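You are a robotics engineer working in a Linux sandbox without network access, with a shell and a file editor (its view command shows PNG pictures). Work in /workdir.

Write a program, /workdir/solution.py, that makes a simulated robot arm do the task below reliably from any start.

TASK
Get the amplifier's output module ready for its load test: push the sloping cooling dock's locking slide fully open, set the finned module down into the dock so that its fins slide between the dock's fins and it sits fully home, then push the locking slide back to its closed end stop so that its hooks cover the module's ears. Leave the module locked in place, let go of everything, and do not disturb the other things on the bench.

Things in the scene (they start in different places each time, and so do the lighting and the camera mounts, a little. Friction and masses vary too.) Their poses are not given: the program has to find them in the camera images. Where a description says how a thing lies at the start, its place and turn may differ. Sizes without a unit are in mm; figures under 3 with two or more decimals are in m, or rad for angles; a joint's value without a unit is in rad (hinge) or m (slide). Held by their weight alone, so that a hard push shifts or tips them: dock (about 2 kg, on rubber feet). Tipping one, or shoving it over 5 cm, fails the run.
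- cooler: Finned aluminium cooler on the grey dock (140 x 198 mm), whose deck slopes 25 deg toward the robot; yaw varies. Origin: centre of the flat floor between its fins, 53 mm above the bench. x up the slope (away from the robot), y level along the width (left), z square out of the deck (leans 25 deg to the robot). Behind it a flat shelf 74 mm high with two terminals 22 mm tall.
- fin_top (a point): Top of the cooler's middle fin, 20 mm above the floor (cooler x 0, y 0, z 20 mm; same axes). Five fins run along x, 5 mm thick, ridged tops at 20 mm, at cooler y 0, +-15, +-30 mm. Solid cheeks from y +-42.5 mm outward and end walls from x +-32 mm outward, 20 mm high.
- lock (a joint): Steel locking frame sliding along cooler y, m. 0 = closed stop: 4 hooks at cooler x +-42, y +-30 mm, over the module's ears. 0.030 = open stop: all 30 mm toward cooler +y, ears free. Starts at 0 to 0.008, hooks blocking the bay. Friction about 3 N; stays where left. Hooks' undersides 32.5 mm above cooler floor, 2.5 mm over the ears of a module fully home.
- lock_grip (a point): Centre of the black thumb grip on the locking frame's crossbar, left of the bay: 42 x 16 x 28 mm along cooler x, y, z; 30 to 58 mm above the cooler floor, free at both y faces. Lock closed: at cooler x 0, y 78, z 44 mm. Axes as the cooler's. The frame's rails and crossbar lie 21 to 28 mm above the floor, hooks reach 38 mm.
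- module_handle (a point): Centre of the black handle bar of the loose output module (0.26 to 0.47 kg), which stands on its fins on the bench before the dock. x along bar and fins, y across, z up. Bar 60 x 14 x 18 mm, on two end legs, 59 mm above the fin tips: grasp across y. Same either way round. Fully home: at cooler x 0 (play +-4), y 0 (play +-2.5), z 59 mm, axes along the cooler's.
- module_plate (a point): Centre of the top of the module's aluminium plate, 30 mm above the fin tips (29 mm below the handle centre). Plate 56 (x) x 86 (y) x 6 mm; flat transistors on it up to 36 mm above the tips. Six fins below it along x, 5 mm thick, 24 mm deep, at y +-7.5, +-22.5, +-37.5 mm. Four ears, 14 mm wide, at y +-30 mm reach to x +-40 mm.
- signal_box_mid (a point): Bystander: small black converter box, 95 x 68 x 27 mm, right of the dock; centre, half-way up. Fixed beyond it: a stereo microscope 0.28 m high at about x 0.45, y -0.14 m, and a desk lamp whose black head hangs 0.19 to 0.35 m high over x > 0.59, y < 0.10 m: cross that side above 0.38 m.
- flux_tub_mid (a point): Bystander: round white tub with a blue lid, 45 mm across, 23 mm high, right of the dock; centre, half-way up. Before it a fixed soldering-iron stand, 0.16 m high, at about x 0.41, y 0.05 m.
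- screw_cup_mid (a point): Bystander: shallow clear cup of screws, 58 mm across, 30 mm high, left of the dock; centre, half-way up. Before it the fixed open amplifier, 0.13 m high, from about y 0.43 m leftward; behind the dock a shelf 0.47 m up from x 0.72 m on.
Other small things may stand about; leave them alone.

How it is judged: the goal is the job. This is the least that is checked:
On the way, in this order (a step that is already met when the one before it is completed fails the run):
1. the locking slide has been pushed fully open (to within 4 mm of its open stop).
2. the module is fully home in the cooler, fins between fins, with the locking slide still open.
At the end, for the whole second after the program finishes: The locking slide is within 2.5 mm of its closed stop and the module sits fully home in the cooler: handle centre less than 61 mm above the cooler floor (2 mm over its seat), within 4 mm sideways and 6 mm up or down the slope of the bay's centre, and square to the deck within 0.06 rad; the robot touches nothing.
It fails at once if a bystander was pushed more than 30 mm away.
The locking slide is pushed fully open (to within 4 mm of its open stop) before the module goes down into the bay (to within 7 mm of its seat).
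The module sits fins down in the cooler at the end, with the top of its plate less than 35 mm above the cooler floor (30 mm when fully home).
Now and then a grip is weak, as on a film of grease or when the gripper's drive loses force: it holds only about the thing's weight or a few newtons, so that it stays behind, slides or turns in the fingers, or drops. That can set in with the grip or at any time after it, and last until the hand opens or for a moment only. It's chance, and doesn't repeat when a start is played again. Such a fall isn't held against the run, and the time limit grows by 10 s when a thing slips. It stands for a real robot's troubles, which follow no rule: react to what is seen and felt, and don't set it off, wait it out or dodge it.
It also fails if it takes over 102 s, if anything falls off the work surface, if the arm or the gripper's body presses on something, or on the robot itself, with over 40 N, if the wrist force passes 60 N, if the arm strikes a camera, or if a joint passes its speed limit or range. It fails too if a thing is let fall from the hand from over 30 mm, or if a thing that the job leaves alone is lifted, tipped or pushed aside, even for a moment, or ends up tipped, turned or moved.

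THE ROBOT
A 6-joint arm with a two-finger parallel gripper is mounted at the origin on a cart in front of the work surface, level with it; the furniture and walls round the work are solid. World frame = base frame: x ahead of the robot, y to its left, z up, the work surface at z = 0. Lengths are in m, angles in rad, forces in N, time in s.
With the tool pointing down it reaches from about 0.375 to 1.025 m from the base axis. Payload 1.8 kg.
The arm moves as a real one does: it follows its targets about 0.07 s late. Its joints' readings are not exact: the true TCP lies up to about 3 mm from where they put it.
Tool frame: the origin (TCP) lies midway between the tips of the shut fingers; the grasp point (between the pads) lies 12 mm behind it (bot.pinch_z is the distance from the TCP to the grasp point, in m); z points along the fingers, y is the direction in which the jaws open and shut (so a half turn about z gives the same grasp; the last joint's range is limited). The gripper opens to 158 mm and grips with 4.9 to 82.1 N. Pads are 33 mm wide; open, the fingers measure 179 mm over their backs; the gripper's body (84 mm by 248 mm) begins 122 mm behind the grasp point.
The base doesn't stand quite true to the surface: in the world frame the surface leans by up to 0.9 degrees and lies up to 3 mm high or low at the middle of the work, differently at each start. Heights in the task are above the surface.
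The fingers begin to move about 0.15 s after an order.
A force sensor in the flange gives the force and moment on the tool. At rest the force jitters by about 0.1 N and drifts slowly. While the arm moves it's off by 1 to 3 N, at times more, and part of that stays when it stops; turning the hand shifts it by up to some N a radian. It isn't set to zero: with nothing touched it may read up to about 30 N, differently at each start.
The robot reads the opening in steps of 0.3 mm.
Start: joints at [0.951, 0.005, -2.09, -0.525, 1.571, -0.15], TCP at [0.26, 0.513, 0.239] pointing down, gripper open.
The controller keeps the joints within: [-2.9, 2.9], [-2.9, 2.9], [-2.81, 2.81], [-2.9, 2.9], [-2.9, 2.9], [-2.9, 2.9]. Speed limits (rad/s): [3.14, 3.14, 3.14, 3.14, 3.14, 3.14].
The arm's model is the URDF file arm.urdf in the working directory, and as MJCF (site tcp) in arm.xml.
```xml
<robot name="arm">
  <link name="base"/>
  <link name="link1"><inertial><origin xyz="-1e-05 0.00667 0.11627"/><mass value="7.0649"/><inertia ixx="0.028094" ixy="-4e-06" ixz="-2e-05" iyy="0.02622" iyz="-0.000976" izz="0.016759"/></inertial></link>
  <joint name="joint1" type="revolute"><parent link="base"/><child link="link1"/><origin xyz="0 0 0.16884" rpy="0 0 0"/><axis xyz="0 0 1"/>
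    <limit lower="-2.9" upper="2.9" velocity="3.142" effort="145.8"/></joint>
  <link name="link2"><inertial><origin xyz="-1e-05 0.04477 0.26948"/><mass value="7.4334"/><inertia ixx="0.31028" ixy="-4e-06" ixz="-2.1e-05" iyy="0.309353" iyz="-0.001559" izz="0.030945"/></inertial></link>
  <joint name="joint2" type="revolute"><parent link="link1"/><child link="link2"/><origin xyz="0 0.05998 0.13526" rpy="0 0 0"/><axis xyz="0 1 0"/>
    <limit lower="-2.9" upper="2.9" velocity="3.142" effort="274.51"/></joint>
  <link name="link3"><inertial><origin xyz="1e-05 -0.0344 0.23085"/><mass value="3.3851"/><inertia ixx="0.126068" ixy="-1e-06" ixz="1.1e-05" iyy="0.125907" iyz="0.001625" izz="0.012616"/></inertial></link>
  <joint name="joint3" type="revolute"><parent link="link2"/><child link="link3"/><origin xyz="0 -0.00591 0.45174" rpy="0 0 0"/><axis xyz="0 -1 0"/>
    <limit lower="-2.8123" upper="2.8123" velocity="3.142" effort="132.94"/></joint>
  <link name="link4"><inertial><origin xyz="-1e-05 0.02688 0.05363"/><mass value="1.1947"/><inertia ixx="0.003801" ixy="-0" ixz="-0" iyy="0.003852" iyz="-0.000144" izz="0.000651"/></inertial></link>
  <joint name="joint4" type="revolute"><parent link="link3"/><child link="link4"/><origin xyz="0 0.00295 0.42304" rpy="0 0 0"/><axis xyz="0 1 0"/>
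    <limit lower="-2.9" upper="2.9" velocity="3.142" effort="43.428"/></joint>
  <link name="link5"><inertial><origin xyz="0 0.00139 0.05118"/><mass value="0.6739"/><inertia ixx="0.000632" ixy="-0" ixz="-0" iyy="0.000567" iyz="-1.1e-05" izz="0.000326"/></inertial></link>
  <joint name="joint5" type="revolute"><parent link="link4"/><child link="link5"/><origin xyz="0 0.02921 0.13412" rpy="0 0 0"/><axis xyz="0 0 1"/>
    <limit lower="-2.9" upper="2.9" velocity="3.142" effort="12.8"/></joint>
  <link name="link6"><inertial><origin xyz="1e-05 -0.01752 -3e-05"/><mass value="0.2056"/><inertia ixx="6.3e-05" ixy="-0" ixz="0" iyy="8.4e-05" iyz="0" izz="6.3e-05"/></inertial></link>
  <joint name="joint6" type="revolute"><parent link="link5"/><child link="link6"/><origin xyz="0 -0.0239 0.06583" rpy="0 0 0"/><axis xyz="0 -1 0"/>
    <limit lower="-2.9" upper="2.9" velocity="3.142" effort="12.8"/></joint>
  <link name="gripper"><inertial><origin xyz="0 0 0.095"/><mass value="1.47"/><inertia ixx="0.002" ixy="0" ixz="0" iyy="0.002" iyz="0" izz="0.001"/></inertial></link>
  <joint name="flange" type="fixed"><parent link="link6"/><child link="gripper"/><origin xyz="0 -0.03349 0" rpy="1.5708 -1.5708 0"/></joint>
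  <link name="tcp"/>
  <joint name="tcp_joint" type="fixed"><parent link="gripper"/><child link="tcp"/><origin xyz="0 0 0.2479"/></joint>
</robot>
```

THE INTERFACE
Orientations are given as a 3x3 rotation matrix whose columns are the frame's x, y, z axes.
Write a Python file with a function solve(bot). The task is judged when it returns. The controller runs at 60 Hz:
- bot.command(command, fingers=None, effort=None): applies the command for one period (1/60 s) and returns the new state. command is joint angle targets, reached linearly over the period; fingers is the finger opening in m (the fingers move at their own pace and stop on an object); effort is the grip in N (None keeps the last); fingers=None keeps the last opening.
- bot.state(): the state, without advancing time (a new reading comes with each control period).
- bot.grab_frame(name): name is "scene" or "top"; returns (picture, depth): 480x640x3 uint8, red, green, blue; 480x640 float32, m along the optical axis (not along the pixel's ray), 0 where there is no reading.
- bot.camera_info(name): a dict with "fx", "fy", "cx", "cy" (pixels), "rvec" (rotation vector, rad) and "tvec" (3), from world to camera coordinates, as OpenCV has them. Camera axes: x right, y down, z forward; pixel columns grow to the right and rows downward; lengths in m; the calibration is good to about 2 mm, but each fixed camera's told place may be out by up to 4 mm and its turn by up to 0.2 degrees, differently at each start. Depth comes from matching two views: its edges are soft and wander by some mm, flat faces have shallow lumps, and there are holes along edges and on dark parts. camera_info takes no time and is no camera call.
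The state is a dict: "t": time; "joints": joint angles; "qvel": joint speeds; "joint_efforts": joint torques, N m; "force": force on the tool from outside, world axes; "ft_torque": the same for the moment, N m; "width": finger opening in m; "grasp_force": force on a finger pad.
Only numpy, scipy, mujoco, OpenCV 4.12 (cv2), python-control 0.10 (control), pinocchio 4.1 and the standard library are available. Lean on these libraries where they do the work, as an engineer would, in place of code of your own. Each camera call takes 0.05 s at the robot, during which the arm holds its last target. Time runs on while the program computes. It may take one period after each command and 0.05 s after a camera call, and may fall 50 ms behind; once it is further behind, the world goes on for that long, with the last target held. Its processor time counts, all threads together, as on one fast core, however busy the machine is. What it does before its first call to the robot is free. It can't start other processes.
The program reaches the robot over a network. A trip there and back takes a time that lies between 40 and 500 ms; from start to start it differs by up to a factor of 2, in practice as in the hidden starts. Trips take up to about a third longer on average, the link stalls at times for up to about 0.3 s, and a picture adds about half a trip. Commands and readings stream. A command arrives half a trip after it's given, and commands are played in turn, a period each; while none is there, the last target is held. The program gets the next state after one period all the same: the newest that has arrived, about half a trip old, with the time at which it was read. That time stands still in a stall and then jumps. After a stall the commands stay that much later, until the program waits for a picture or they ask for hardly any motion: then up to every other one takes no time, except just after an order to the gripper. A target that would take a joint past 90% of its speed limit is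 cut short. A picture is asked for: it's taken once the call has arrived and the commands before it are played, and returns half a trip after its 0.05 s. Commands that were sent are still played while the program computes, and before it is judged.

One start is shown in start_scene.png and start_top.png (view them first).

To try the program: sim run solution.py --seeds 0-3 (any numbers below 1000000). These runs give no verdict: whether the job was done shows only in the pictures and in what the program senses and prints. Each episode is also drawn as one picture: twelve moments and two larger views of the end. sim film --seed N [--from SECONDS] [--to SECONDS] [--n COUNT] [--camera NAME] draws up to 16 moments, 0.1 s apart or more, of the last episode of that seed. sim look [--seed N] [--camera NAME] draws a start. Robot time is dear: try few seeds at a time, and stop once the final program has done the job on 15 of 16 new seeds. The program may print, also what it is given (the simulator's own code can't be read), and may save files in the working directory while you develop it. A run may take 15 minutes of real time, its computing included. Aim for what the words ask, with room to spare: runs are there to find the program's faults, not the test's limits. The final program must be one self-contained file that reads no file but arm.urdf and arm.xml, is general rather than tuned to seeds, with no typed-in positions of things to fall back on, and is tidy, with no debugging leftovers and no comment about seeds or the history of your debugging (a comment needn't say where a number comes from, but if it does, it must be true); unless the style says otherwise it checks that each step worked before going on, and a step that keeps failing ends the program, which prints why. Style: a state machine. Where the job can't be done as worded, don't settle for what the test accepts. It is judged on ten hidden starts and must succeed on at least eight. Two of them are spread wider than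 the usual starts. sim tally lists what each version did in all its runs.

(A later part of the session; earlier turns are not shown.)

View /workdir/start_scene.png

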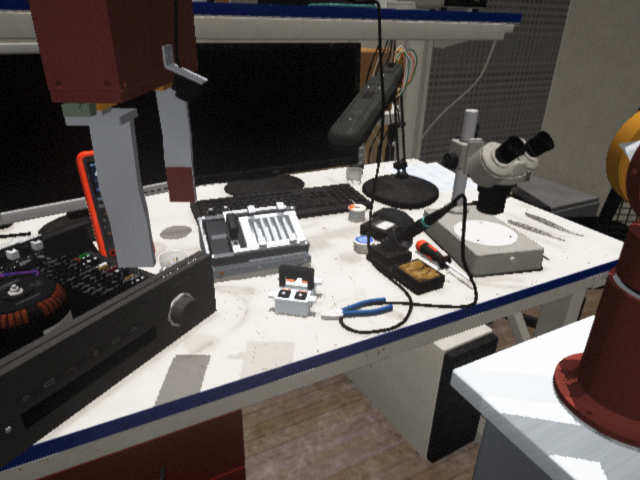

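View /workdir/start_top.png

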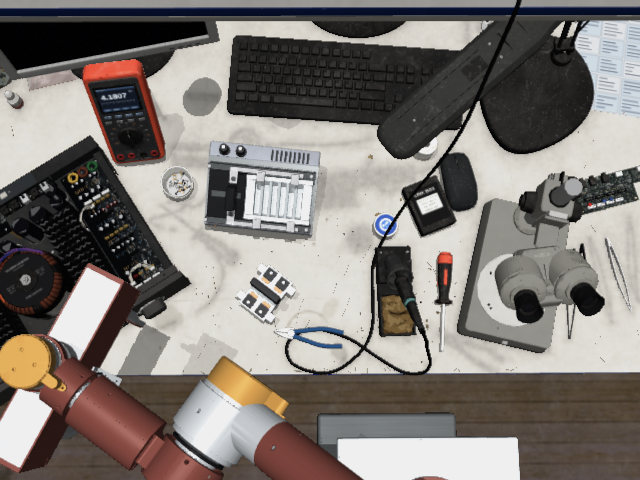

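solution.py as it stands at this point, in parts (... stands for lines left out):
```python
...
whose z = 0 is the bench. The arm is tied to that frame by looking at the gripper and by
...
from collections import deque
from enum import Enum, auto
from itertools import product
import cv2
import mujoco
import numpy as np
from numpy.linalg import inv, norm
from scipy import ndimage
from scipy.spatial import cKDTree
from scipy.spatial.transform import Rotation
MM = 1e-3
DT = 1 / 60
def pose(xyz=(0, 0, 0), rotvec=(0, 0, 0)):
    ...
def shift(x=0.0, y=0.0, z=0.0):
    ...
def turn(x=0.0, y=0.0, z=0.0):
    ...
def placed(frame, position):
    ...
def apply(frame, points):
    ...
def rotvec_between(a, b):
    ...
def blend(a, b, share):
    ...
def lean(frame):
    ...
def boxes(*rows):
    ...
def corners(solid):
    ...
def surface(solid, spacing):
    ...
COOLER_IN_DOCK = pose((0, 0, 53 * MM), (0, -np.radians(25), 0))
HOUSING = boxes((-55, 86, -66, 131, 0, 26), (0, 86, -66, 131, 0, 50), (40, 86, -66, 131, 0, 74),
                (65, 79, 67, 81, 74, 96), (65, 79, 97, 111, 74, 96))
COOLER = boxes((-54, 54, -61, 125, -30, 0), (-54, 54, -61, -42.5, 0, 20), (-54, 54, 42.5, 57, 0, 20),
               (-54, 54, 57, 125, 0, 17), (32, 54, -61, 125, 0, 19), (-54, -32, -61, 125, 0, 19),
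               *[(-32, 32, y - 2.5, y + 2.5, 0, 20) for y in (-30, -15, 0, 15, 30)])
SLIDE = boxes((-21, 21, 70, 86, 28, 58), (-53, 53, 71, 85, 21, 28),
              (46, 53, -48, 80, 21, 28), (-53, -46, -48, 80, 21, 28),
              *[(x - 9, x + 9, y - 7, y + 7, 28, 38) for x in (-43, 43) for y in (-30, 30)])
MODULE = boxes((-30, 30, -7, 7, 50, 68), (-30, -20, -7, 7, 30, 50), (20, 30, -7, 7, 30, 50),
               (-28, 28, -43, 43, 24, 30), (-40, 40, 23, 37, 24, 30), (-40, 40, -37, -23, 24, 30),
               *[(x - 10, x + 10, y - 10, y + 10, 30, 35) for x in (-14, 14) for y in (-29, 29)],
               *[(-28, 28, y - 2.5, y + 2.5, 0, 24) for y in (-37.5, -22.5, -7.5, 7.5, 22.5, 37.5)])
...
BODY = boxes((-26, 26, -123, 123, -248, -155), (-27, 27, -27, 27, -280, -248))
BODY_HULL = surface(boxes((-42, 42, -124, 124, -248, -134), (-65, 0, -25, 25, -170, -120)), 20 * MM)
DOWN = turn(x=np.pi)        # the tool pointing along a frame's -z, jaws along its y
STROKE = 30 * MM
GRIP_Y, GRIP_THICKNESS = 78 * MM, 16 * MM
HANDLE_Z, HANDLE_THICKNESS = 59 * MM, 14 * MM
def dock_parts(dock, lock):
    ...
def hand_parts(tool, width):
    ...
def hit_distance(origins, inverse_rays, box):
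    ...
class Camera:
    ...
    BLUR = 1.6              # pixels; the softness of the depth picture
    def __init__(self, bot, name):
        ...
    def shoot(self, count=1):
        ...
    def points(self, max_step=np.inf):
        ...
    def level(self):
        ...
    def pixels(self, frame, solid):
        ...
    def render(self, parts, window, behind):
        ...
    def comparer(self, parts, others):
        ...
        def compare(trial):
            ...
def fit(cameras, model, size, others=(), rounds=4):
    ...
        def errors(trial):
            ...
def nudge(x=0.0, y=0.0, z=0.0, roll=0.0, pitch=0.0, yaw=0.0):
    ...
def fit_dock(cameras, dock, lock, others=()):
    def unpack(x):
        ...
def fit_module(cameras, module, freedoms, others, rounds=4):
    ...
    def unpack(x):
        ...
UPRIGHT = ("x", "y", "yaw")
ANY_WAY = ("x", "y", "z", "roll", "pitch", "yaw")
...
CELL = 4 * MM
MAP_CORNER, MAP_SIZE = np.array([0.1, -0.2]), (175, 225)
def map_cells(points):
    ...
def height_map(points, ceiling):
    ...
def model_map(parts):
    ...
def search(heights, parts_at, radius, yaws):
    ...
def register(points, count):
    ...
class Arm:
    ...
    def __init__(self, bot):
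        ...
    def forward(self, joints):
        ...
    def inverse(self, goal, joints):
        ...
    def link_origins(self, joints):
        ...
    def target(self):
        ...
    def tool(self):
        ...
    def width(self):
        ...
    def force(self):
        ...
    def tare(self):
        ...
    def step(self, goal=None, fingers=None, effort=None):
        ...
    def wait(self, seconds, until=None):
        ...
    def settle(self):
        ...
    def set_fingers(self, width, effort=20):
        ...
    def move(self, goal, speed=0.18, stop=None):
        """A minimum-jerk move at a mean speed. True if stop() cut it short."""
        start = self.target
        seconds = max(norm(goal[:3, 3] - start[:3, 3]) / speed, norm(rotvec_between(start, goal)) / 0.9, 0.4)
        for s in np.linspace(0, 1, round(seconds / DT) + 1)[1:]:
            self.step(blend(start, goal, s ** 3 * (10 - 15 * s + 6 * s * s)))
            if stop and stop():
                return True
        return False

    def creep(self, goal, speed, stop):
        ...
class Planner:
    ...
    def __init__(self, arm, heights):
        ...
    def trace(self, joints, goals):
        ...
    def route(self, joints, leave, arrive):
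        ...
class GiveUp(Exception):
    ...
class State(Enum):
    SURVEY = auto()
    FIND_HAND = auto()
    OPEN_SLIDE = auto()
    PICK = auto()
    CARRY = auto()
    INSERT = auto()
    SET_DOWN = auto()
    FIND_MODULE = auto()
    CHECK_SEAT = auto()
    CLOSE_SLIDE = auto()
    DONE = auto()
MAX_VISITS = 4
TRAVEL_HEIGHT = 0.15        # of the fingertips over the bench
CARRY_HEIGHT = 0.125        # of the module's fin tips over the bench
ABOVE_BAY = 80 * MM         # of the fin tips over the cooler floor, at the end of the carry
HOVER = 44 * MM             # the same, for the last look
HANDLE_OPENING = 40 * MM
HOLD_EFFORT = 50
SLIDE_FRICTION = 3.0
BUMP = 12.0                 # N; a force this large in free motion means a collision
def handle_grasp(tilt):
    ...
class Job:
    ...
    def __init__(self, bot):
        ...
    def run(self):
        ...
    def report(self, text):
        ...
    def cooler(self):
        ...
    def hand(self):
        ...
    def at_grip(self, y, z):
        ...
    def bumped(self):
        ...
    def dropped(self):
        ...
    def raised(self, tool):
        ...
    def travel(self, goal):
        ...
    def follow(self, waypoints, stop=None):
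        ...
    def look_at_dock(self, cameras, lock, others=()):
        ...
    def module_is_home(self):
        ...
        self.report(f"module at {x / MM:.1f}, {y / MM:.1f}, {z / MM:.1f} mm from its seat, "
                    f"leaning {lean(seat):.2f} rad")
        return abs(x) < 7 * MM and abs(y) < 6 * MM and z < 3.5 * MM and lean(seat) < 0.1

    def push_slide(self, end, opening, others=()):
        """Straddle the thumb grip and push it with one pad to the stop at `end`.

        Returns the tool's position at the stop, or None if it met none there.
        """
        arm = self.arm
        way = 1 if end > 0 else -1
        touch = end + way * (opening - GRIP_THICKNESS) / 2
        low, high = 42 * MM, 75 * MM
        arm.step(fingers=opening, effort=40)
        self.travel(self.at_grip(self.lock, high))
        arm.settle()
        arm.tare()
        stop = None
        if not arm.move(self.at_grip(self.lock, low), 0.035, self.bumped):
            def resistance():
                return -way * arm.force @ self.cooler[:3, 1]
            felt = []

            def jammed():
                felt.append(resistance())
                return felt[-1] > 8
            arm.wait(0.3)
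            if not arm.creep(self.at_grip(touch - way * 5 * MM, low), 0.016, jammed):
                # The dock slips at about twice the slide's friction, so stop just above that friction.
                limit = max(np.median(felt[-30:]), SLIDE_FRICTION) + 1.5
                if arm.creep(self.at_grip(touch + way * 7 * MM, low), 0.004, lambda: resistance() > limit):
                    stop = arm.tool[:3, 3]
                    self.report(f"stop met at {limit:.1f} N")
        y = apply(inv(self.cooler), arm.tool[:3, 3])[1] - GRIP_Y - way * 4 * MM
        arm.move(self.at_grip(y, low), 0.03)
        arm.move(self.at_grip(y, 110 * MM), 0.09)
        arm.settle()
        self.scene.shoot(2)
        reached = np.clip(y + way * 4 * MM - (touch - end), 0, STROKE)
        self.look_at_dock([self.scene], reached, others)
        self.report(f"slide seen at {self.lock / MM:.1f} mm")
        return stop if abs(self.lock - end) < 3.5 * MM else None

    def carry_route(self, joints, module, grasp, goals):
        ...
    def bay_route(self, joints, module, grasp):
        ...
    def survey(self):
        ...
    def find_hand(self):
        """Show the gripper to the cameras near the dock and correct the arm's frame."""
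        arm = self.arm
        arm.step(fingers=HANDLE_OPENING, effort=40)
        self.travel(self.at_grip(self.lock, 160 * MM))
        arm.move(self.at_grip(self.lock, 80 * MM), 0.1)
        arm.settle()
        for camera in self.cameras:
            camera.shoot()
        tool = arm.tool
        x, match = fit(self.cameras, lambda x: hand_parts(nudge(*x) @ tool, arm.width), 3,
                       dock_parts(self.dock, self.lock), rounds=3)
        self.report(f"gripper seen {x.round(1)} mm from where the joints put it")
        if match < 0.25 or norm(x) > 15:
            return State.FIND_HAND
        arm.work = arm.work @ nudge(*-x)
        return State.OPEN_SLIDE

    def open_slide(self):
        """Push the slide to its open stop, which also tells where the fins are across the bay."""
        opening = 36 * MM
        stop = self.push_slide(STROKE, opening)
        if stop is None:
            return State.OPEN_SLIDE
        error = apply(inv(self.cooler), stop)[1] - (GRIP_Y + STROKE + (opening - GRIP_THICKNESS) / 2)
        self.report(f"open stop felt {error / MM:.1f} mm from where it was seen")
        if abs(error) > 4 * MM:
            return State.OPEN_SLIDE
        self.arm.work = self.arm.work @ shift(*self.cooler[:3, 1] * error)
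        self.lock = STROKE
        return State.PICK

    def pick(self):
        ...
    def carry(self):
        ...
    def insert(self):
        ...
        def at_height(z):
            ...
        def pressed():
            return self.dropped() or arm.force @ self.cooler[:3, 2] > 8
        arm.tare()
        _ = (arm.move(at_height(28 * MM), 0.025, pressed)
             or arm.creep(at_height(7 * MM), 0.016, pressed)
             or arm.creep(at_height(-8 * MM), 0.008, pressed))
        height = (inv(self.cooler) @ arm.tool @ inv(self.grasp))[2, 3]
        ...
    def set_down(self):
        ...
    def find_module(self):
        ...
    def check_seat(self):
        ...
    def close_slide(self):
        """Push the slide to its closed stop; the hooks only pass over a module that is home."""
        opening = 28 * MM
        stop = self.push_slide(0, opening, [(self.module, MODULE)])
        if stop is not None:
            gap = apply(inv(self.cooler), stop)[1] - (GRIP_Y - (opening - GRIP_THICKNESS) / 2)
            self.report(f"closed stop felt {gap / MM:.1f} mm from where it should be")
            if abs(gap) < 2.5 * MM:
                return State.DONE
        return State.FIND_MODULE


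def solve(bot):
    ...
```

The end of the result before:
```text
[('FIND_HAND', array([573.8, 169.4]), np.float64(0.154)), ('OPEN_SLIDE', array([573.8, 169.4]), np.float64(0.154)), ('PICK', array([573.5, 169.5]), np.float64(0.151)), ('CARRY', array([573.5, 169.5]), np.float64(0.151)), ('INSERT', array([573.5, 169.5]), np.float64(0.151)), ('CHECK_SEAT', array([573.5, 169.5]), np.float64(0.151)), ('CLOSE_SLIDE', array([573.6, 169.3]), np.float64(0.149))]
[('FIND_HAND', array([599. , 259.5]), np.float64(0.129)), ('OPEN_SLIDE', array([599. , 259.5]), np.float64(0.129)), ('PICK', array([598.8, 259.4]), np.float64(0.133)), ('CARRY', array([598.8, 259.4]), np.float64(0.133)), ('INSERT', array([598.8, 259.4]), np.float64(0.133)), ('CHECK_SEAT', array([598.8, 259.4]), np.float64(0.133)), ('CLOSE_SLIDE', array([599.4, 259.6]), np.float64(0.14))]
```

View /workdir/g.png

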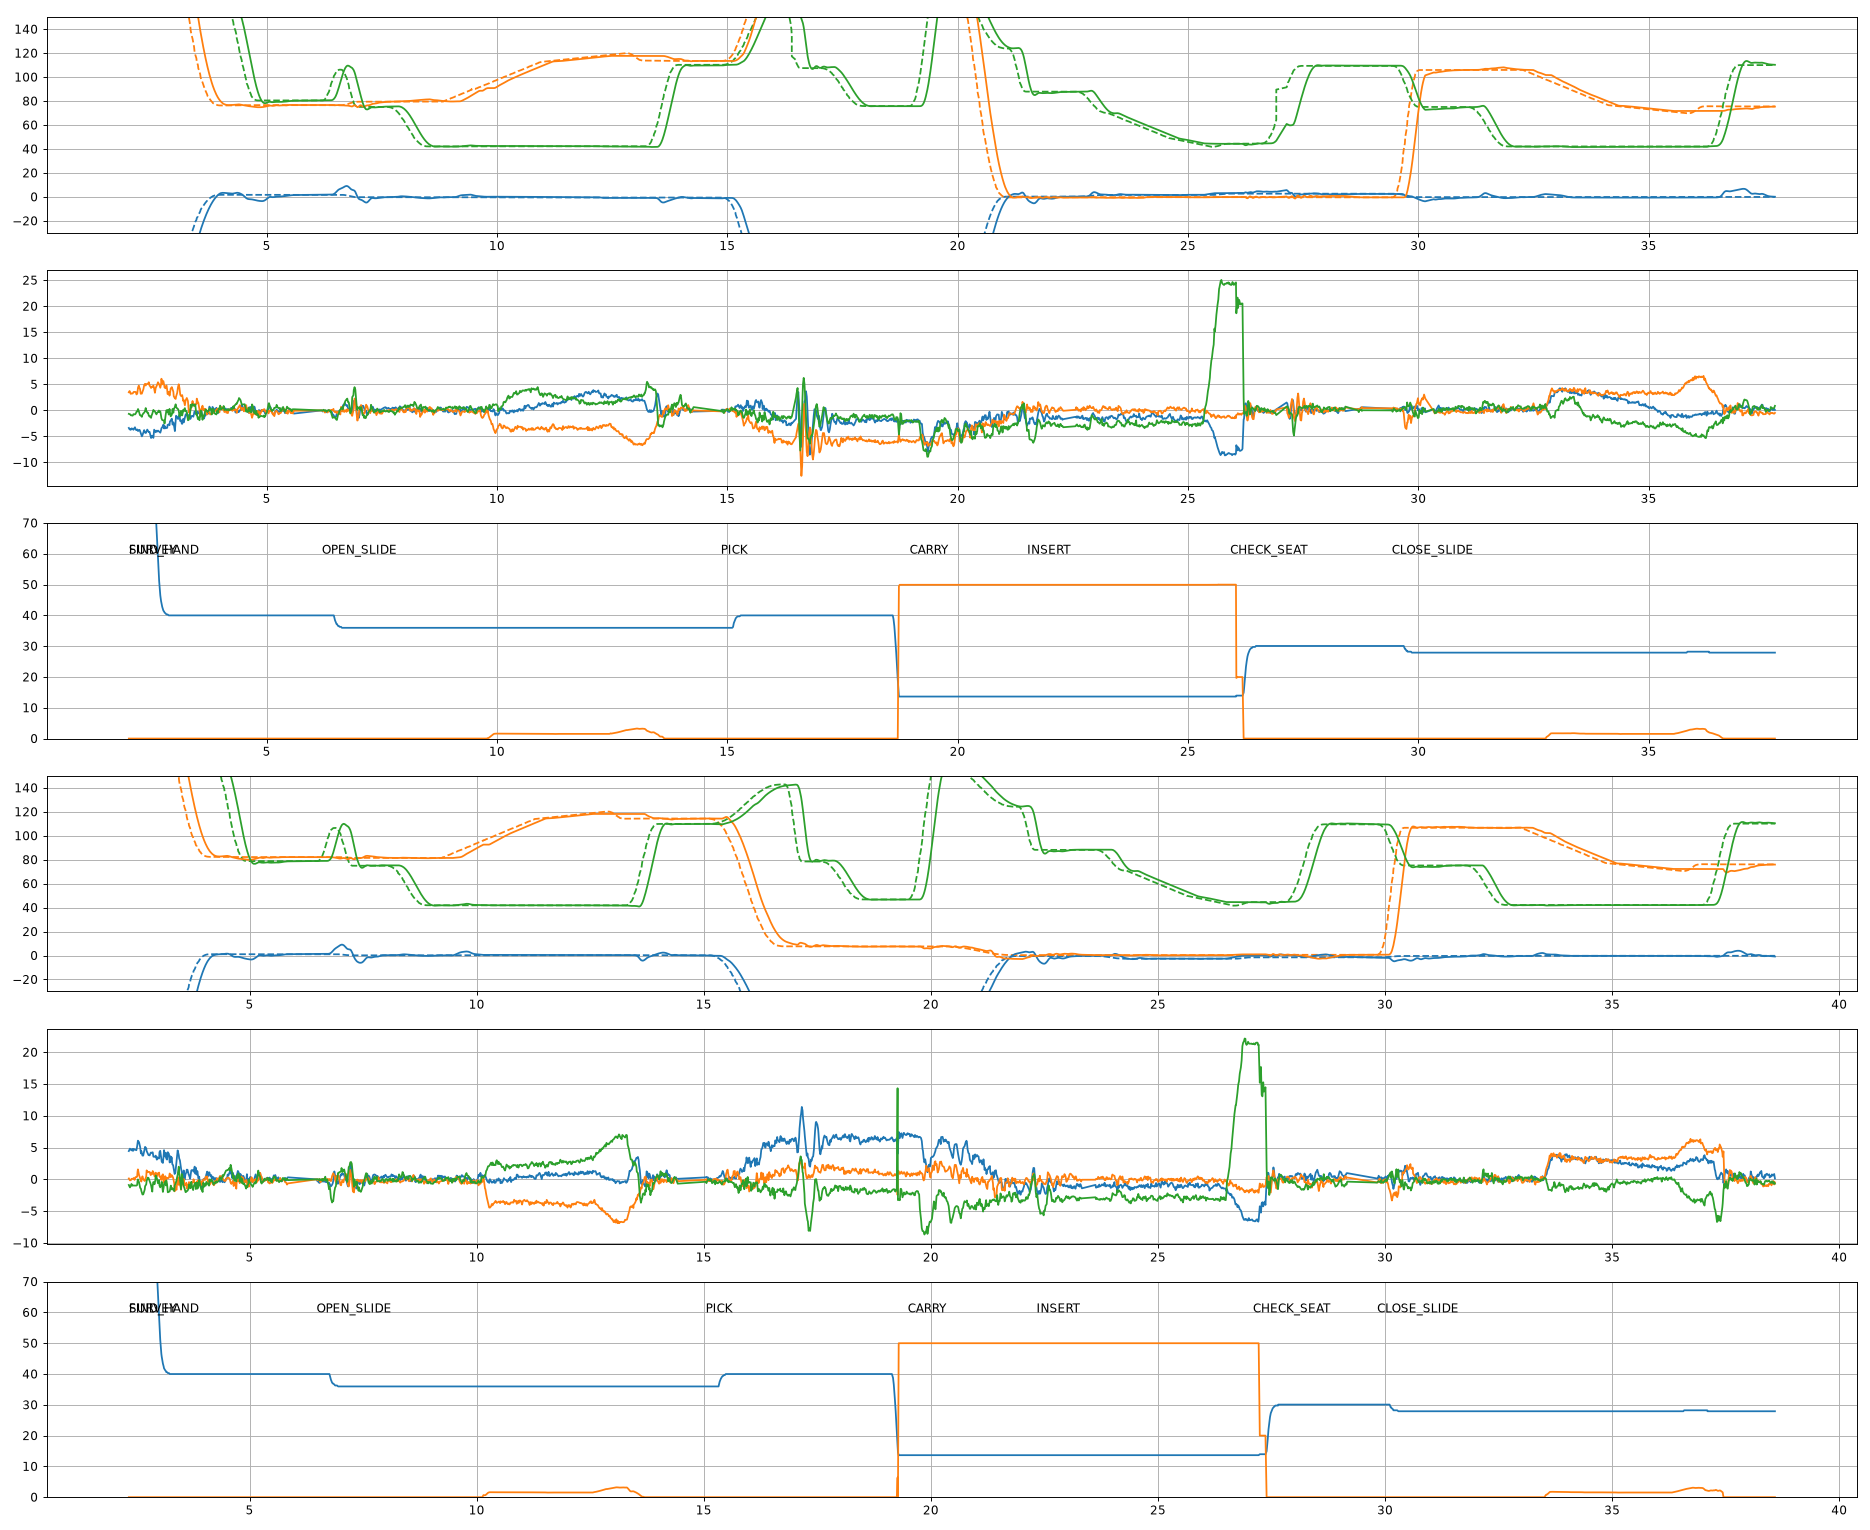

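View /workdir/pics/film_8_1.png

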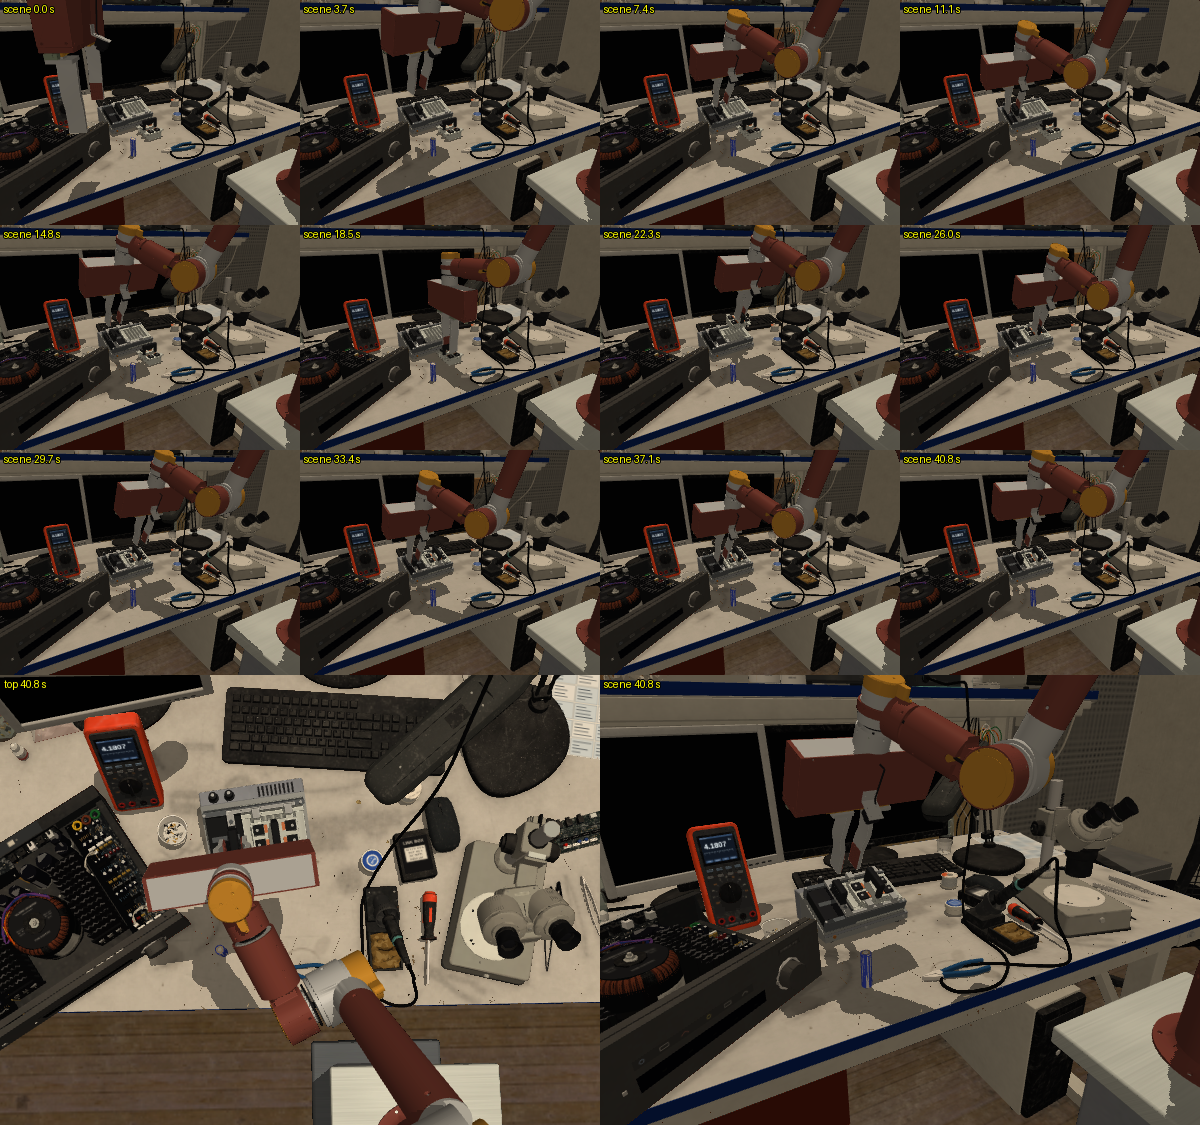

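```bash
cd /workdir; python - <<'E'
s=open('solution.py').read()
def R(a,b):
    global s
    assert s.count(a)==1,a
    s=s.replace(a,b)
R("""        seconds = max(norm(goal[:3, 3] - start[:3, 3]) / speed, norm(rotvec_between(start, goal)) / 0.9, 0.4)
""","""        distance, angle = norm(goal[:3, 3] - start[:3, 3]), norm(rotvec_between(start, goal))
        seconds = max(distance / speed, np.sqrt(distance / 0.1), angle / 0.8, np.sqrt(angle), 0.25)
""")
R("""        self.travel(self.at_grip(self.lock, 160 * MM))
        arm.move(self.at_grip(self.lock, 80 * MM), 0.1)
""","""        self.travel(self.at_grip(self.lock, 170 * MM))
        arm.move(self.at_grip(self.lock, 110 * MM))
""")
R("""@ self.cooler[:3, 2] > 8
        arm.tare()
        _ = (arm.move(at_height(28 * MM), 0.025, pressed)
             or arm.creep(at_height(7 * MM), 0.016, pressed)
             or arm.creep(at_height(-8 * MM), 0.008, pressed))
""","""@ self.cooler[:3, 2] > 6.5
        arm.tare()
        arm.move(at_height(HOVER))
        for z, speed in ((25, 16), (15, 7), (6, 12), (-6, 5)):      # slow where it can meet something
            if arm.creep(at_height(z * MM), speed * MM, pressed):
                break
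""")
R("""            def resistance():
                return -way * arm.force @ self.cooler[:3, 1]
""","""            def resistance():
                return 2 * arm.state["grasp_force"]     # the reading is the mean of the two pads
""")
R("return felt[-1] > 8","return felt[-1] > 8 or self.bumped()")
R("SLIDE_FRICTION) + 1.5","SLIDE_FRICTION) + 1.0")
R("""                    stop = arm.tool[:3, 3]
""","""                    stop = apply(arm.tool, np.array([0, way * (arm.width - GRIP_THICKNESS) / 2, 0]))
""")
R("Returns the tool's position at the stop","Returns where the grip's centre was felt at the stop")
R("return stop if abs(self.lock - end) < 3.5 * MM else None","return stop if abs(self.lock - end) < 5 * MM else None")
R("""        opening = 36 * MM
        stop = self.push_slide(STROKE, opening)""","""        stop = self.push_slide(STROKE, 36 * MM)""")
R("(GRIP_Y + STROKE + (opening - GRIP_THICKNESS) / 2)","(GRIP_Y + STROKE)")
R("""        opening = 28 * MM
        stop = self.push_slide(0, opening, [""","""        stop = self.push_slide(0, 28 * MM, [""")
R("(GRIP_Y - (opening - GRIP_THICKNESS) / 2)","GRIP_Y")
open('solution.py','w').write(s)
E
cat > devp.py <<'E'
import sys;sys.path.insert(0,'/workdir')
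import solution as S,dev,numpy as np
old=S.Job.check_seat
def cs(self):
    a=self.arm
    if not self.dropped():
        base=S.shift(*self.cooler[:3,2]*.004)@a.target;a.move(base);a.settle();a.tare();out=[]
        for ax in (0,1):
            r=[]
            for w in (1,-1):
                d=self.cooler[:3,ax]*w
                a.creep(S.shift(*d*.012)@base,.005,lambda:-a.force@d>2.5)
                r.append((S.inv(self.cooler)@a.tool@S.inv(self.grasp))[ax,3]*1e3);a.move(base);a.settle()
            out.append((round(np.mean(r),1),round((r[0]-r[1])/2,1)))
        print('   PROBE centre,halfplay',np.array(out).tolist())
        a.creep(S.shift(*self.cooler[:3,2]*-.004)@base,.005,lambda:a.force[2]>6)
    return old(self)
S.Job.check_seat=cs
solve=dev.solve
E
sim run devp.py --seeds 10-15 | grep -v -E " s  [A-Z_]+$"
```

```text
seed 10: ran (54.15 s, 1.4 s of it while the program computed)
  peaks (forces smoothed over 0.04 s; joint_speed as a share of its limit): {'wrist_N': 13.51, 'joint_speed': 0.48}
  printed:
      5.8 s  gripper seen [0.2 0.1 1.9] mm from where the joints put it
     12.0 s  stop met at 4.1 N
     13.4 s  slide seen at 29.5 mm
     13.4 s  open stop felt -0.3 mm from where it was seen
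     22.0 s  in the fingers: -0.8 mm along, 0.7 mm up, turned -0.00 rad (match 0.83)
     27.4 s  lowered to 1.1 mm over the seat, force [-1.  -0.4  7.2] N
       PROBE centre,halfplay [[-0.8, 3.0], [0.3, 2.5]]
     42.9 s  module at -4.4, -1.1, -0.0 mm from its seat, leaning 0.03 rad
     49.9 s  stop met at 4.1 N
     52.0 s  slide seen at -1.3 mm
     52.0 s  closed stop felt -0.7 mm from where it should be
     52.0 s  done: the module is home and locked
    saved d_21455
seed 11: ran (53.23 s, 1.4 s of it while the program computed)
  peaks (forces smoothed over 0.04 s; joint_speed as a share of its limit): {'wrist_N': 12.68, 'joint_speed': 0.48}
  printed:
      5.1 s  gripper seen [-2.4 -0.4 -1.2] mm from where the joints put it
     11.8 s  stop met at 4.1 N
     13.2 s  slide seen at 28.4 mm
     13.2 s  open stop felt 0.3 mm from where it was seen
     21.8 s  in the fingers: 0.8 mm along, 1.7 mm up, turned -0.02 rad (match 0.75)
     26.9 s  lowered to 2.2 mm over the seat, force [-0.8 -1.   6.7] N
       PROBE centre,halfplay [[0.3, 3.0], [0.2, 2.5]]
     42.4 s  module at -1.5, 1.0, 1.0 mm from its seat, leaning 0.03 rad
     49.1 s  stop met at 4.1 N
     51.2 s  slide seen at -1.7 mm
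     51.2 s  closed stop felt -0.6 mm from where it should be
     51.2 s  done: the module is home and locked
    saved d_22072
seed 12: ran (55.71 s, 1.49 s of it while the program computed)
  peaks (forces smoothed over 0.04 s; joint_speed as a share of its limit): {'wrist_N': 13.98, 'joint_speed': 0.36}
  printed:
      5.4 s  gripper seen [0.3 0.1 2. ] mm from where the joints put it
     11.8 s  stop met at 4.2 N
     13.3 s  slide seen at 29.3 mm
     13.3 s  open stop felt 0.2 mm from where it was seen
     23.1 s  in the fingers: -0.3 mm along, 1.0 mm up, turned 0.02 rad (match 0.80)
     28.5 s  lowered to 1.5 mm over the seat, force [-0.7 -0.7  7.1] N
       PROBE centre,halfplay [[-0.9, 3.0], [0.3, 2.4]]
     44.2 s  module at -3.2, -0.3, 0.7 mm from its seat, leaning 0.02 rad
     51.2 s  stop met at 4.1 N
     53.5 s  slide seen at -1.4 mm
     53.5 s  closed stop felt -0.8 mm from where it should be
     53.5 s  done: the module is home and locked
    saved d_20342
seed 13: ran (54.9 s, 1.53 s of it while the program computed)
  peaks (forces smoothed over 0.04 s; joint_speed as a share of its limit): {'wrist_N': 12.71, 'joint_speed': 0.47}
  printed:
      5.8 s  gripper seen [-1.3  0.3  3.9] mm from where the joints put it
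     12.3 s  stop met at 4.1 N
     13.7 s  slide seen at 29.8 mm
     13.7 s  open stop felt 0.3 mm from where it was seen
     24.4 s  in the fingers: 0.9 mm along, 0.8 mm up, turned 0.02 rad (match 0.79)
     29.6 s  lowered to 1.2 mm over the seat, force [-0.6 -0.6  6.8] N
       PROBE centre,halfplay [[-0.7, 3.0], [0.2, 2.5]]
     44.4 s  module at -3.3, 0.3, 0.2 mm from its seat, leaning 0.01 rad
     51.1 s  stop met at 4.1 N
     53.0 s  slide seen at -0.5 mm
     53.0 s  closed stop felt -0.5 mm from where it should be
     53.0 s  done: the module is home and locked
    saved d_23874
seed 14: ran (51.82 s, 1.44 s of it while the program computed)
  peaks (forces smoothed over 0.04 s; joint_speed as a share of its limit): {'wrist_N': 15.36, 'joint_speed': 0.58}
  printed:
      5.7 s  gripper seen [-1.   3.5  3.6] mm from where the joints put it
     12.3 s  stop met at 4.1 N
     13.7 s  slide seen at 28.2 mm
     13.7 s  open stop felt -0.0 mm from where it was seen
     23.8 s  in the fingers: -0.5 mm along, 1.3 mm up, turned -0.01 rad (match 0.81)
     28.9 s  lowered to 1.9 mm over the seat, force [-0.9 -0.8  6.8] N
       PROBE centre,halfplay [[1.0, -0.1], [0.6, 2.4]]
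     41.2 s  module at -4.1, -3.3, 0.2 mm from its seat, leaning 0.01 rad
     47.9 s  stop met at 4.1 N
     49.8 s  slide seen at -1.0 mm
     49.8 s  closed stop felt 0.1 mm from where it should be
     49.8 s  done: the module is home and locked
    saved d_23857
seed 15: ran (54.64 s, 1.52 s of it while the program computed)
  peaks (forces smoothed over 0.04 s; joint_speed as a share of its limit): {'wrist_N': 14.43, 'joint_speed': 0.44}
  printed:
      5.3 s  gripper seen [-0.6 -0.7  0.7] mm from where the joints put it
     12.0 s  stop met at 4.1 N
     13.4 s  slide seen at 29.4 mm
     13.4 s  open stop felt 0.2 mm from where it was seen
     22.3 s  in the fingers: 0.6 mm along, 0.7 mm up, turned -0.03 rad (match 0.80)
     27.7 s  lowered to 1.3 mm over the seat, force [-1.6  0.   7.1] N
       PROBE centre,halfplay [[-1.3, 3.0], [0.1, 2.4]]
     43.3 s  module at -4.3, 0.3, 0.6 mm from its seat, leaning 0.00 rad
     50.1 s  stop met at 4.1 N
     52.5 s  slide seen at -0.6 mm
     52.5 s  closed stop felt -0.1 mm from where it should be
     52.5 s  done: the module is home and locked
    saved d_23375
seed 10 drawn, picture: /workdir/pics/film_14_10.png
seed 11 drawn, picture: /workdir/pics/film_14_11.png
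seed 12 drawn, picture: /workdir/pics/film_14_12.png
seed 13 drawn, picture: /workdir/pics/film_14_13.png
seed 14 drawn, picture: /workdir/pics/film_14_14.png
seed 15 drawn, picture: /workdir/pics/film_14_15.png
6 run
```

```bash
cd /workdir; cat > devd.py <<'E'
import sys;sys.path.insert(0,'/workdir')
import solution as S,dev,numpy as np,json,os
def solve(bot):
    plan=json.load(open('/workdir/plan.json'))
    for k,(mode,when) in enumerate(plan):
        try: os.close(os.open('/workdir/claims/%d'%k,os.O_CREAT|os.O_EXCL));break
        except FileExistsError: pass
    print('INJECT',mode,when)
    st={'n':None};oc=S.Job.carry;os_=S.Arm.step
    def carry(self):
        if st['n'] is None: st['n']=0
        return oc(self)
    def step(self,goal=None,fingers=None,effort=None):
        if st['n'] is not None:
            st['n']+=1;k=st['n']-int(when*60)
            if mode=='drop':
                if k==0:fingers=.017
                if k==24:fingers=0
            if mode=='loose':
                if k==0:fingers=.0145
                if k==3:fingers=0
            if mode=='weak' and k==0:fingers,effort=0,4.9
        os_(self,goal,fingers,effort)
    S.Job.carry=carry;S.Arm.step=step
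    dev.solve(bot)
E
rm -rf claims; mkdir claims; echo '[["drop",0.5],["drop",1.2],["drop",1.9],["drop",2.4],["drop",3.2],["drop",4.2],["loose",3.4]]' > plan.json; sim run devd.py --seeds 20-26 | grep -v -E "stop|slide seen|gripper seen|SURVEY|FIND_HAND|OPEN_SL"
```

```text
seed 20: ran (30.22 s, 3.12 s of it while the program computed)
  peaks (forces smoothed over 0.04 s; joint_speed as a share of its limit): {'wrist_N': 6.54, 'joint_speed': 0.47}
  printed:
    INJECT drop 2.4
     14.5 s  PICK
     19.8 s  CARRY
     22.9 s  the module slipped out of the hand
     22.9 s  FIND_MODULE
     26.7 s  module found leaning 1.11 rad (match 0.84)
     26.7 s  module at -101.4, -7.1, 16.1 mm from its seat, leaning 0.68 rad
     26.7 s  PICK
     26.7 s  giving up: the module can't be reached where it lies
    saved d_21143
seed 21: ran (30.85 s, 2.95 s of it while the program computed)
  peaks (forces smoothed over 0.04 s; joint_speed as a share of its limit): {'wrist_N': 6.21, 'joint_speed': 0.45}
  printed:
    INJECT drop 1.9
     14.4 s  PICK
     20.5 s  CARRY
     23.2 s  the module slipped out of the hand
     23.2 s  FIND_MODULE
     26.6 s  module found leaning 1.47 rad (match 0.89)
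     26.6 s  module at -112.5, 71.3, 37.5 mm from its seat, leaning 1.31 rad
     26.6 s  PICK
     26.6 s  giving up: the module can't be reached where it lies
    saved d_20116
seed 22: ran (50.93 s, 2.29 s of it while the program computed)
  peaks (forces smoothed over 0.04 s; joint_speed as a share of its limit): {'wrist_N': 12.94, 'joint_speed': 0.44}
  printed:
    INJECT drop 0.5
     13.6 s  PICK
     18.6 s  CARRY
     19.9 s  the module slipped out of the hand
     19.9 s  FIND_MODULE
     22.2 s  module found leaning 0.01 rad (match 0.94)
     22.2 s  module at -149.7, 87.1, 11.1 mm from its seat, leaning 0.44 rad
     22.2 s  PICK
     28.9 s  CARRY
     31.7 s  INSERT
     32.6 s  in the fingers: 0.6 mm along, 1.1 mm up, turned 0.01 rad (match 0.81)
     37.8 s  lowered to 1.4 mm over the seat, force [-1.3  0.1  7.2] N
     38.0 s  CHECK_SEAT
     40.1 s  module at -3.9, -0.3, 0.7 mm from its seat, leaning 0.01 rad
     40.1 s  CLOSE_SLIDE
     48.9 s  done: the module is home and locked
    saved d_21860
seed 23: ran (55.3 s, 2.77 s of it while the program computed)
  peaks (forces smoothed over 0.04 s; joint_speed as a share of its limit): {'wrist_N': 9.12, 'joint_speed': 0.47}
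  printed:
    INJECT drop 1.2
     14.3 s  PICK
     20.2 s  CARRY
     22.2 s  the module slipped out of the hand
     22.2 s  FIND_MODULE
     25.2 s  module found leaning 0.02 rad (match 0.85)
     25.2 s  module at -104.9, 221.2, -9.8 mm from its seat, leaning 0.43 rad
     25.2 s  PICK
     32.0 s  CARRY
     35.2 s  INSERT
     36.1 s  in the fingers: -0.5 mm along, 1.8 mm up, turned 0.01 rad (match 0.77)
     41.3 s  lowered to 2.3 mm over the seat, force [-0.4 -0.1  6.9] N
     41.5 s  CHECK_SEAT
     43.8 s  module at -4.1, -3.0, 1.1 mm from its seat, leaning 0.03 rad
     43.8 s  CLOSE_SLIDE
     52.9 s  done: the module is home and locked
    saved d_18808
seed 24: ran (61.49 s, 2.53 s of it while the program computed)
  peaks (forces smoothed over 0.04 s; joint_speed as a share of its limit): {'wrist_N': 15.19, 'joint_speed': 0.43}
  printed:
    INJECT drop 3.2
     13.5 s  PICK
     19.2 s  CARRY
     22.8 s  INSERT
     23.3 s  in the fingers: -6.5 mm along, -16.7 mm up, turned 0.29 rad (match 0.59)
     23.3 s  SET_DOWN
     29.1 s  FIND_MODULE
     32.4 s  module found leaning 0.01 rad (match 0.93)
     32.4 s  module at -125.5, 191.6, -1.2 mm from its seat, leaning 0.44 rad
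     32.4 s  PICK
     38.9 s  CARRY
     42.5 s  INSERT
     43.4 s  in the fingers: 1.5 mm along, 2.5 mm up, turned -0.01 rad (match 0.77)
     48.7 s  lowered to 1.5 mm over the seat, force [-0.6  0.   6.7] N
     49.0 s  CHECK_SEAT
     51.0 s  module at -3.7, -0.3, -0.1 mm from its seat, leaning 0.03 rad
     51.0 s  CLOSE_SLIDE
     59.6 s  done: the module is home and locked
    saved d_23799
seed 25: ran (62.68 s, 2.12 s of it while the program computed)
  peaks (forces smoothed over 0.04 s; joint_speed as a share of its limit): {'wrist_N': 13.13, 'joint_speed': 0.56}
  printed:
    INJECT drop 4.2
     13.0 s  PICK
     18.9 s  CARRY
     22.5 s  INSERT
     23.4 s  in the fingers: -22.8 mm along, -8.4 mm up, turned 0.57 rad (match 0.56)
     23.4 s  SET_DOWN
     29.1 s  FIND_MODULE
     32.7 s  module found leaning 0.03 rad (match 0.92)
     32.7 s  module at -150.8, 29.1, 10.8 mm from its seat, leaning 0.46 rad
     32.7 s  PICK
     40.0 s  CARRY
     43.6 s  INSERT
     44.6 s  in the fingers: 0.7 mm along, 3.0 mm up, turned 0.02 rad (match 0.75)
     49.7 s  lowered to 2.1 mm over the seat, force [-0.7 -1.2  7. ] N
     50.0 s  CHECK_SEAT
     52.0 s  module at -3.1, -0.7, 0.3 mm from its seat, leaning 0.03 rad
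     52.0 s  CLOSE_SLIDE
     60.8 s  done: the module is home and locked
    saved d_19741
seed 26: ran (46.01 s, 1.41 s of it while the program computed)
  peaks (forces smoothed over 0.04 s; joint_speed as a share of its limit): {'wrist_N': 21.35, 'joint_speed': 0.52}
  printed:
    INJECT loose 3.4
     13.3 s  PICK
     18.5 s  CARRY
     21.2 s  INSERT
     22.1 s  in the fingers: -1.2 mm along, -1.4 mm up, turned -0.02 rad (match 0.80)
     26.2 s  lowered to 9.0 mm over the seat, force [-0.  -0.4  7.7] N
     27.2 s  INSERT
     27.6 s  in the fingers: -5.4 mm along, -6.8 mm up, turned 0.03 rad (match 0.82)
     32.7 s  lowered to 2.8 mm over the seat, force [-1.7 -0.5  6.9] N
     32.9 s  CHECK_SEAT
     35.0 s  module at -4.8, -2.6, 0.5 mm from its seat, leaning 0.03 rad
     35.0 s  CLOSE_SLIDE
     44.0 s  done: the module is home and locked
    saved d_22127
seed 20 drawn, picture: /workdir/pics/film_21_20.png
seed 21 drawn, picture: /workdir/pics/film_21_21.png
seed 22 drawn, picture: /workdir/pics/film_21_22.png
seed 23 drawn, picture: /workdir/pics/film_21_23.png
seed 24 drawn, picture: /workdir/pics/film_21_24.png
seed 25 drawn, picture: /workdir/pics/film_21_25.png
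seed 26 drawn, picture: /workdir/pics/film_21_26.png
7 run
```

View /workdir/pics/film_21_20.png

View /workdir/pics/film_21_21.png

```bash
cd /workdir; sim film --seed 25 --from 22.3 --to 30 --n 12 --camera scene; python - <<'E'
import pickle,numpy as np
np.set_printoptions(precision=3,suppress=True)
for f in ('d_21143','d_20116'):
    e=pickle.load(open(f'data/{f}.pkl','rb'))['extra']['ev'][-1][3];print(e['module'],e['dock'][:3,3])
E
```

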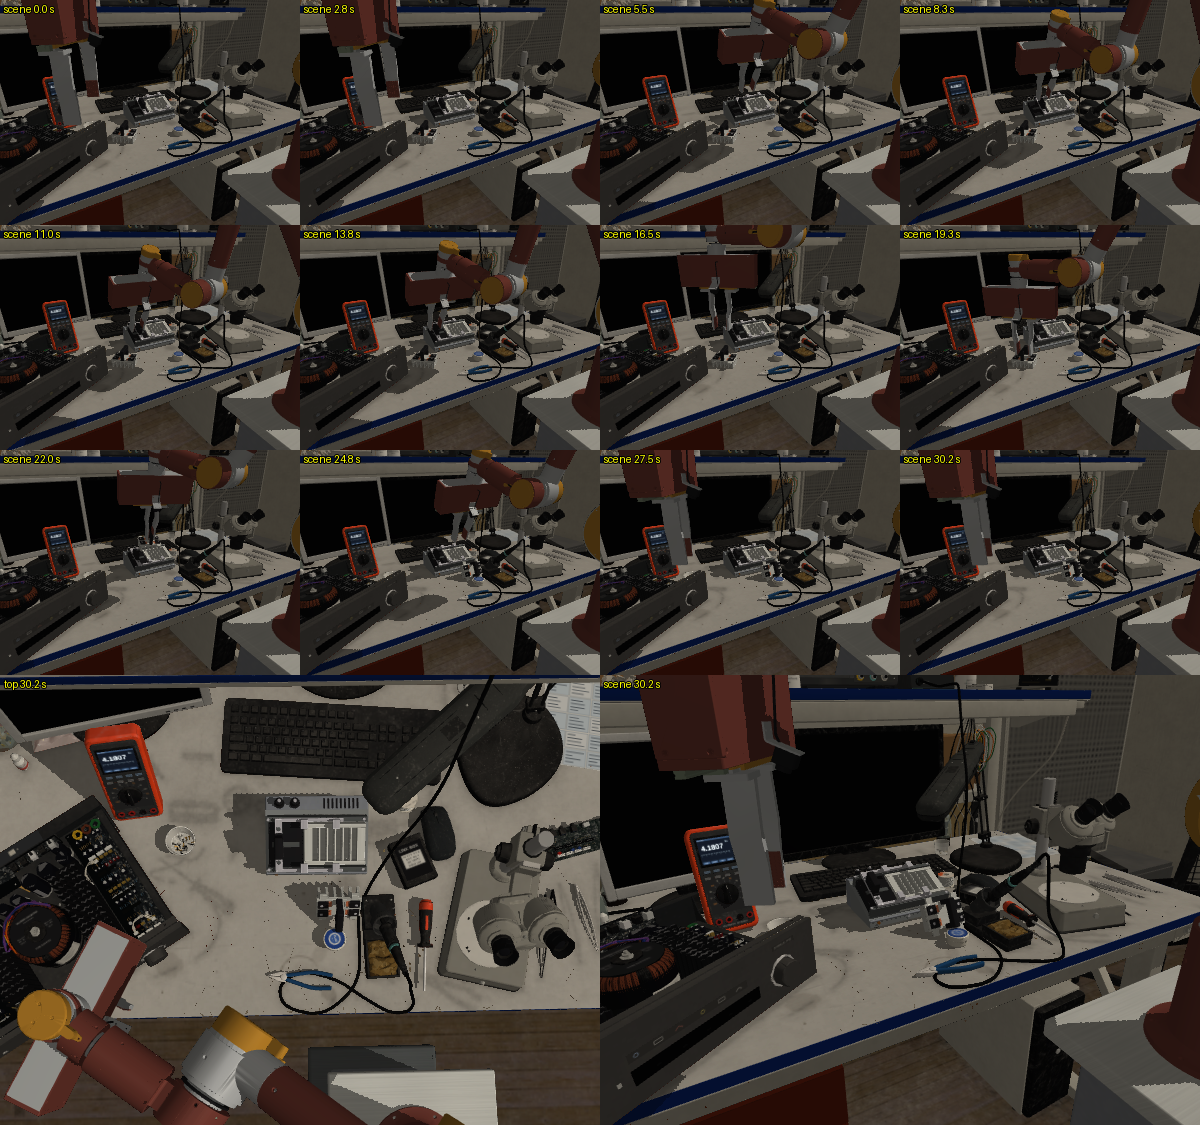

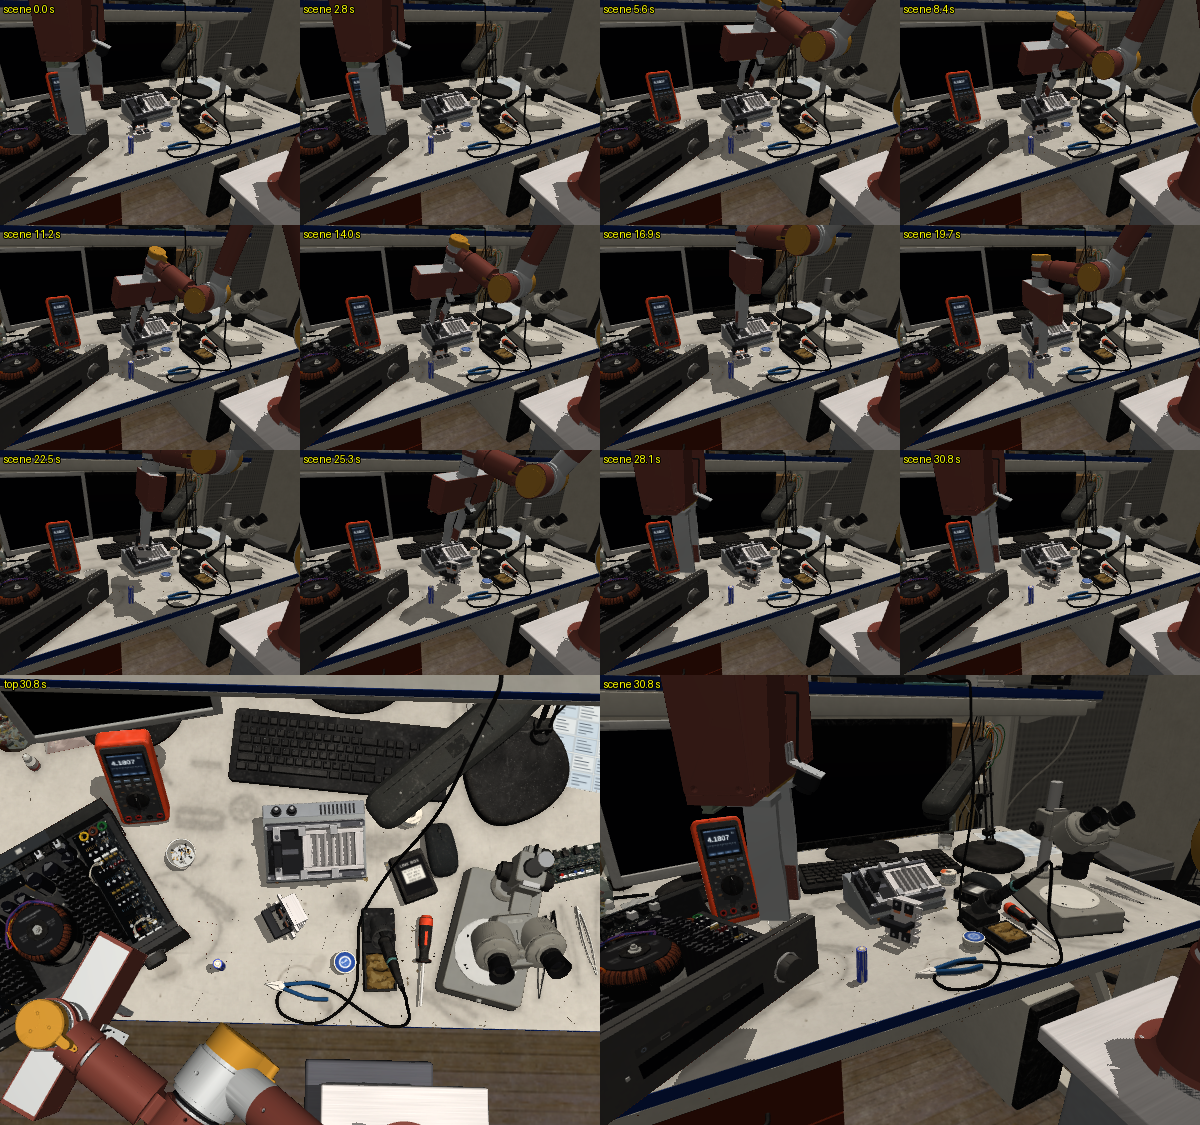

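```text
picture: /workdir/pics/part_0_25.png
[[-0.44   0.021 -0.898  0.487]
 [-0.009 -1.    -0.019  0.13 ]
 [-0.898 -0.     0.44   0.025]
 [ 0.     0.     0.     1.   ]] [0.586 0.136 0.   ]
[[-0.883  0.05  -0.466  0.48 ]
 [-0.469 -0.087  0.879  0.213]
 [ 0.003  0.995  0.101  0.039]
 [ 0.     0.     0.     1.   ]] [0.603 0.152 0.   ]
```

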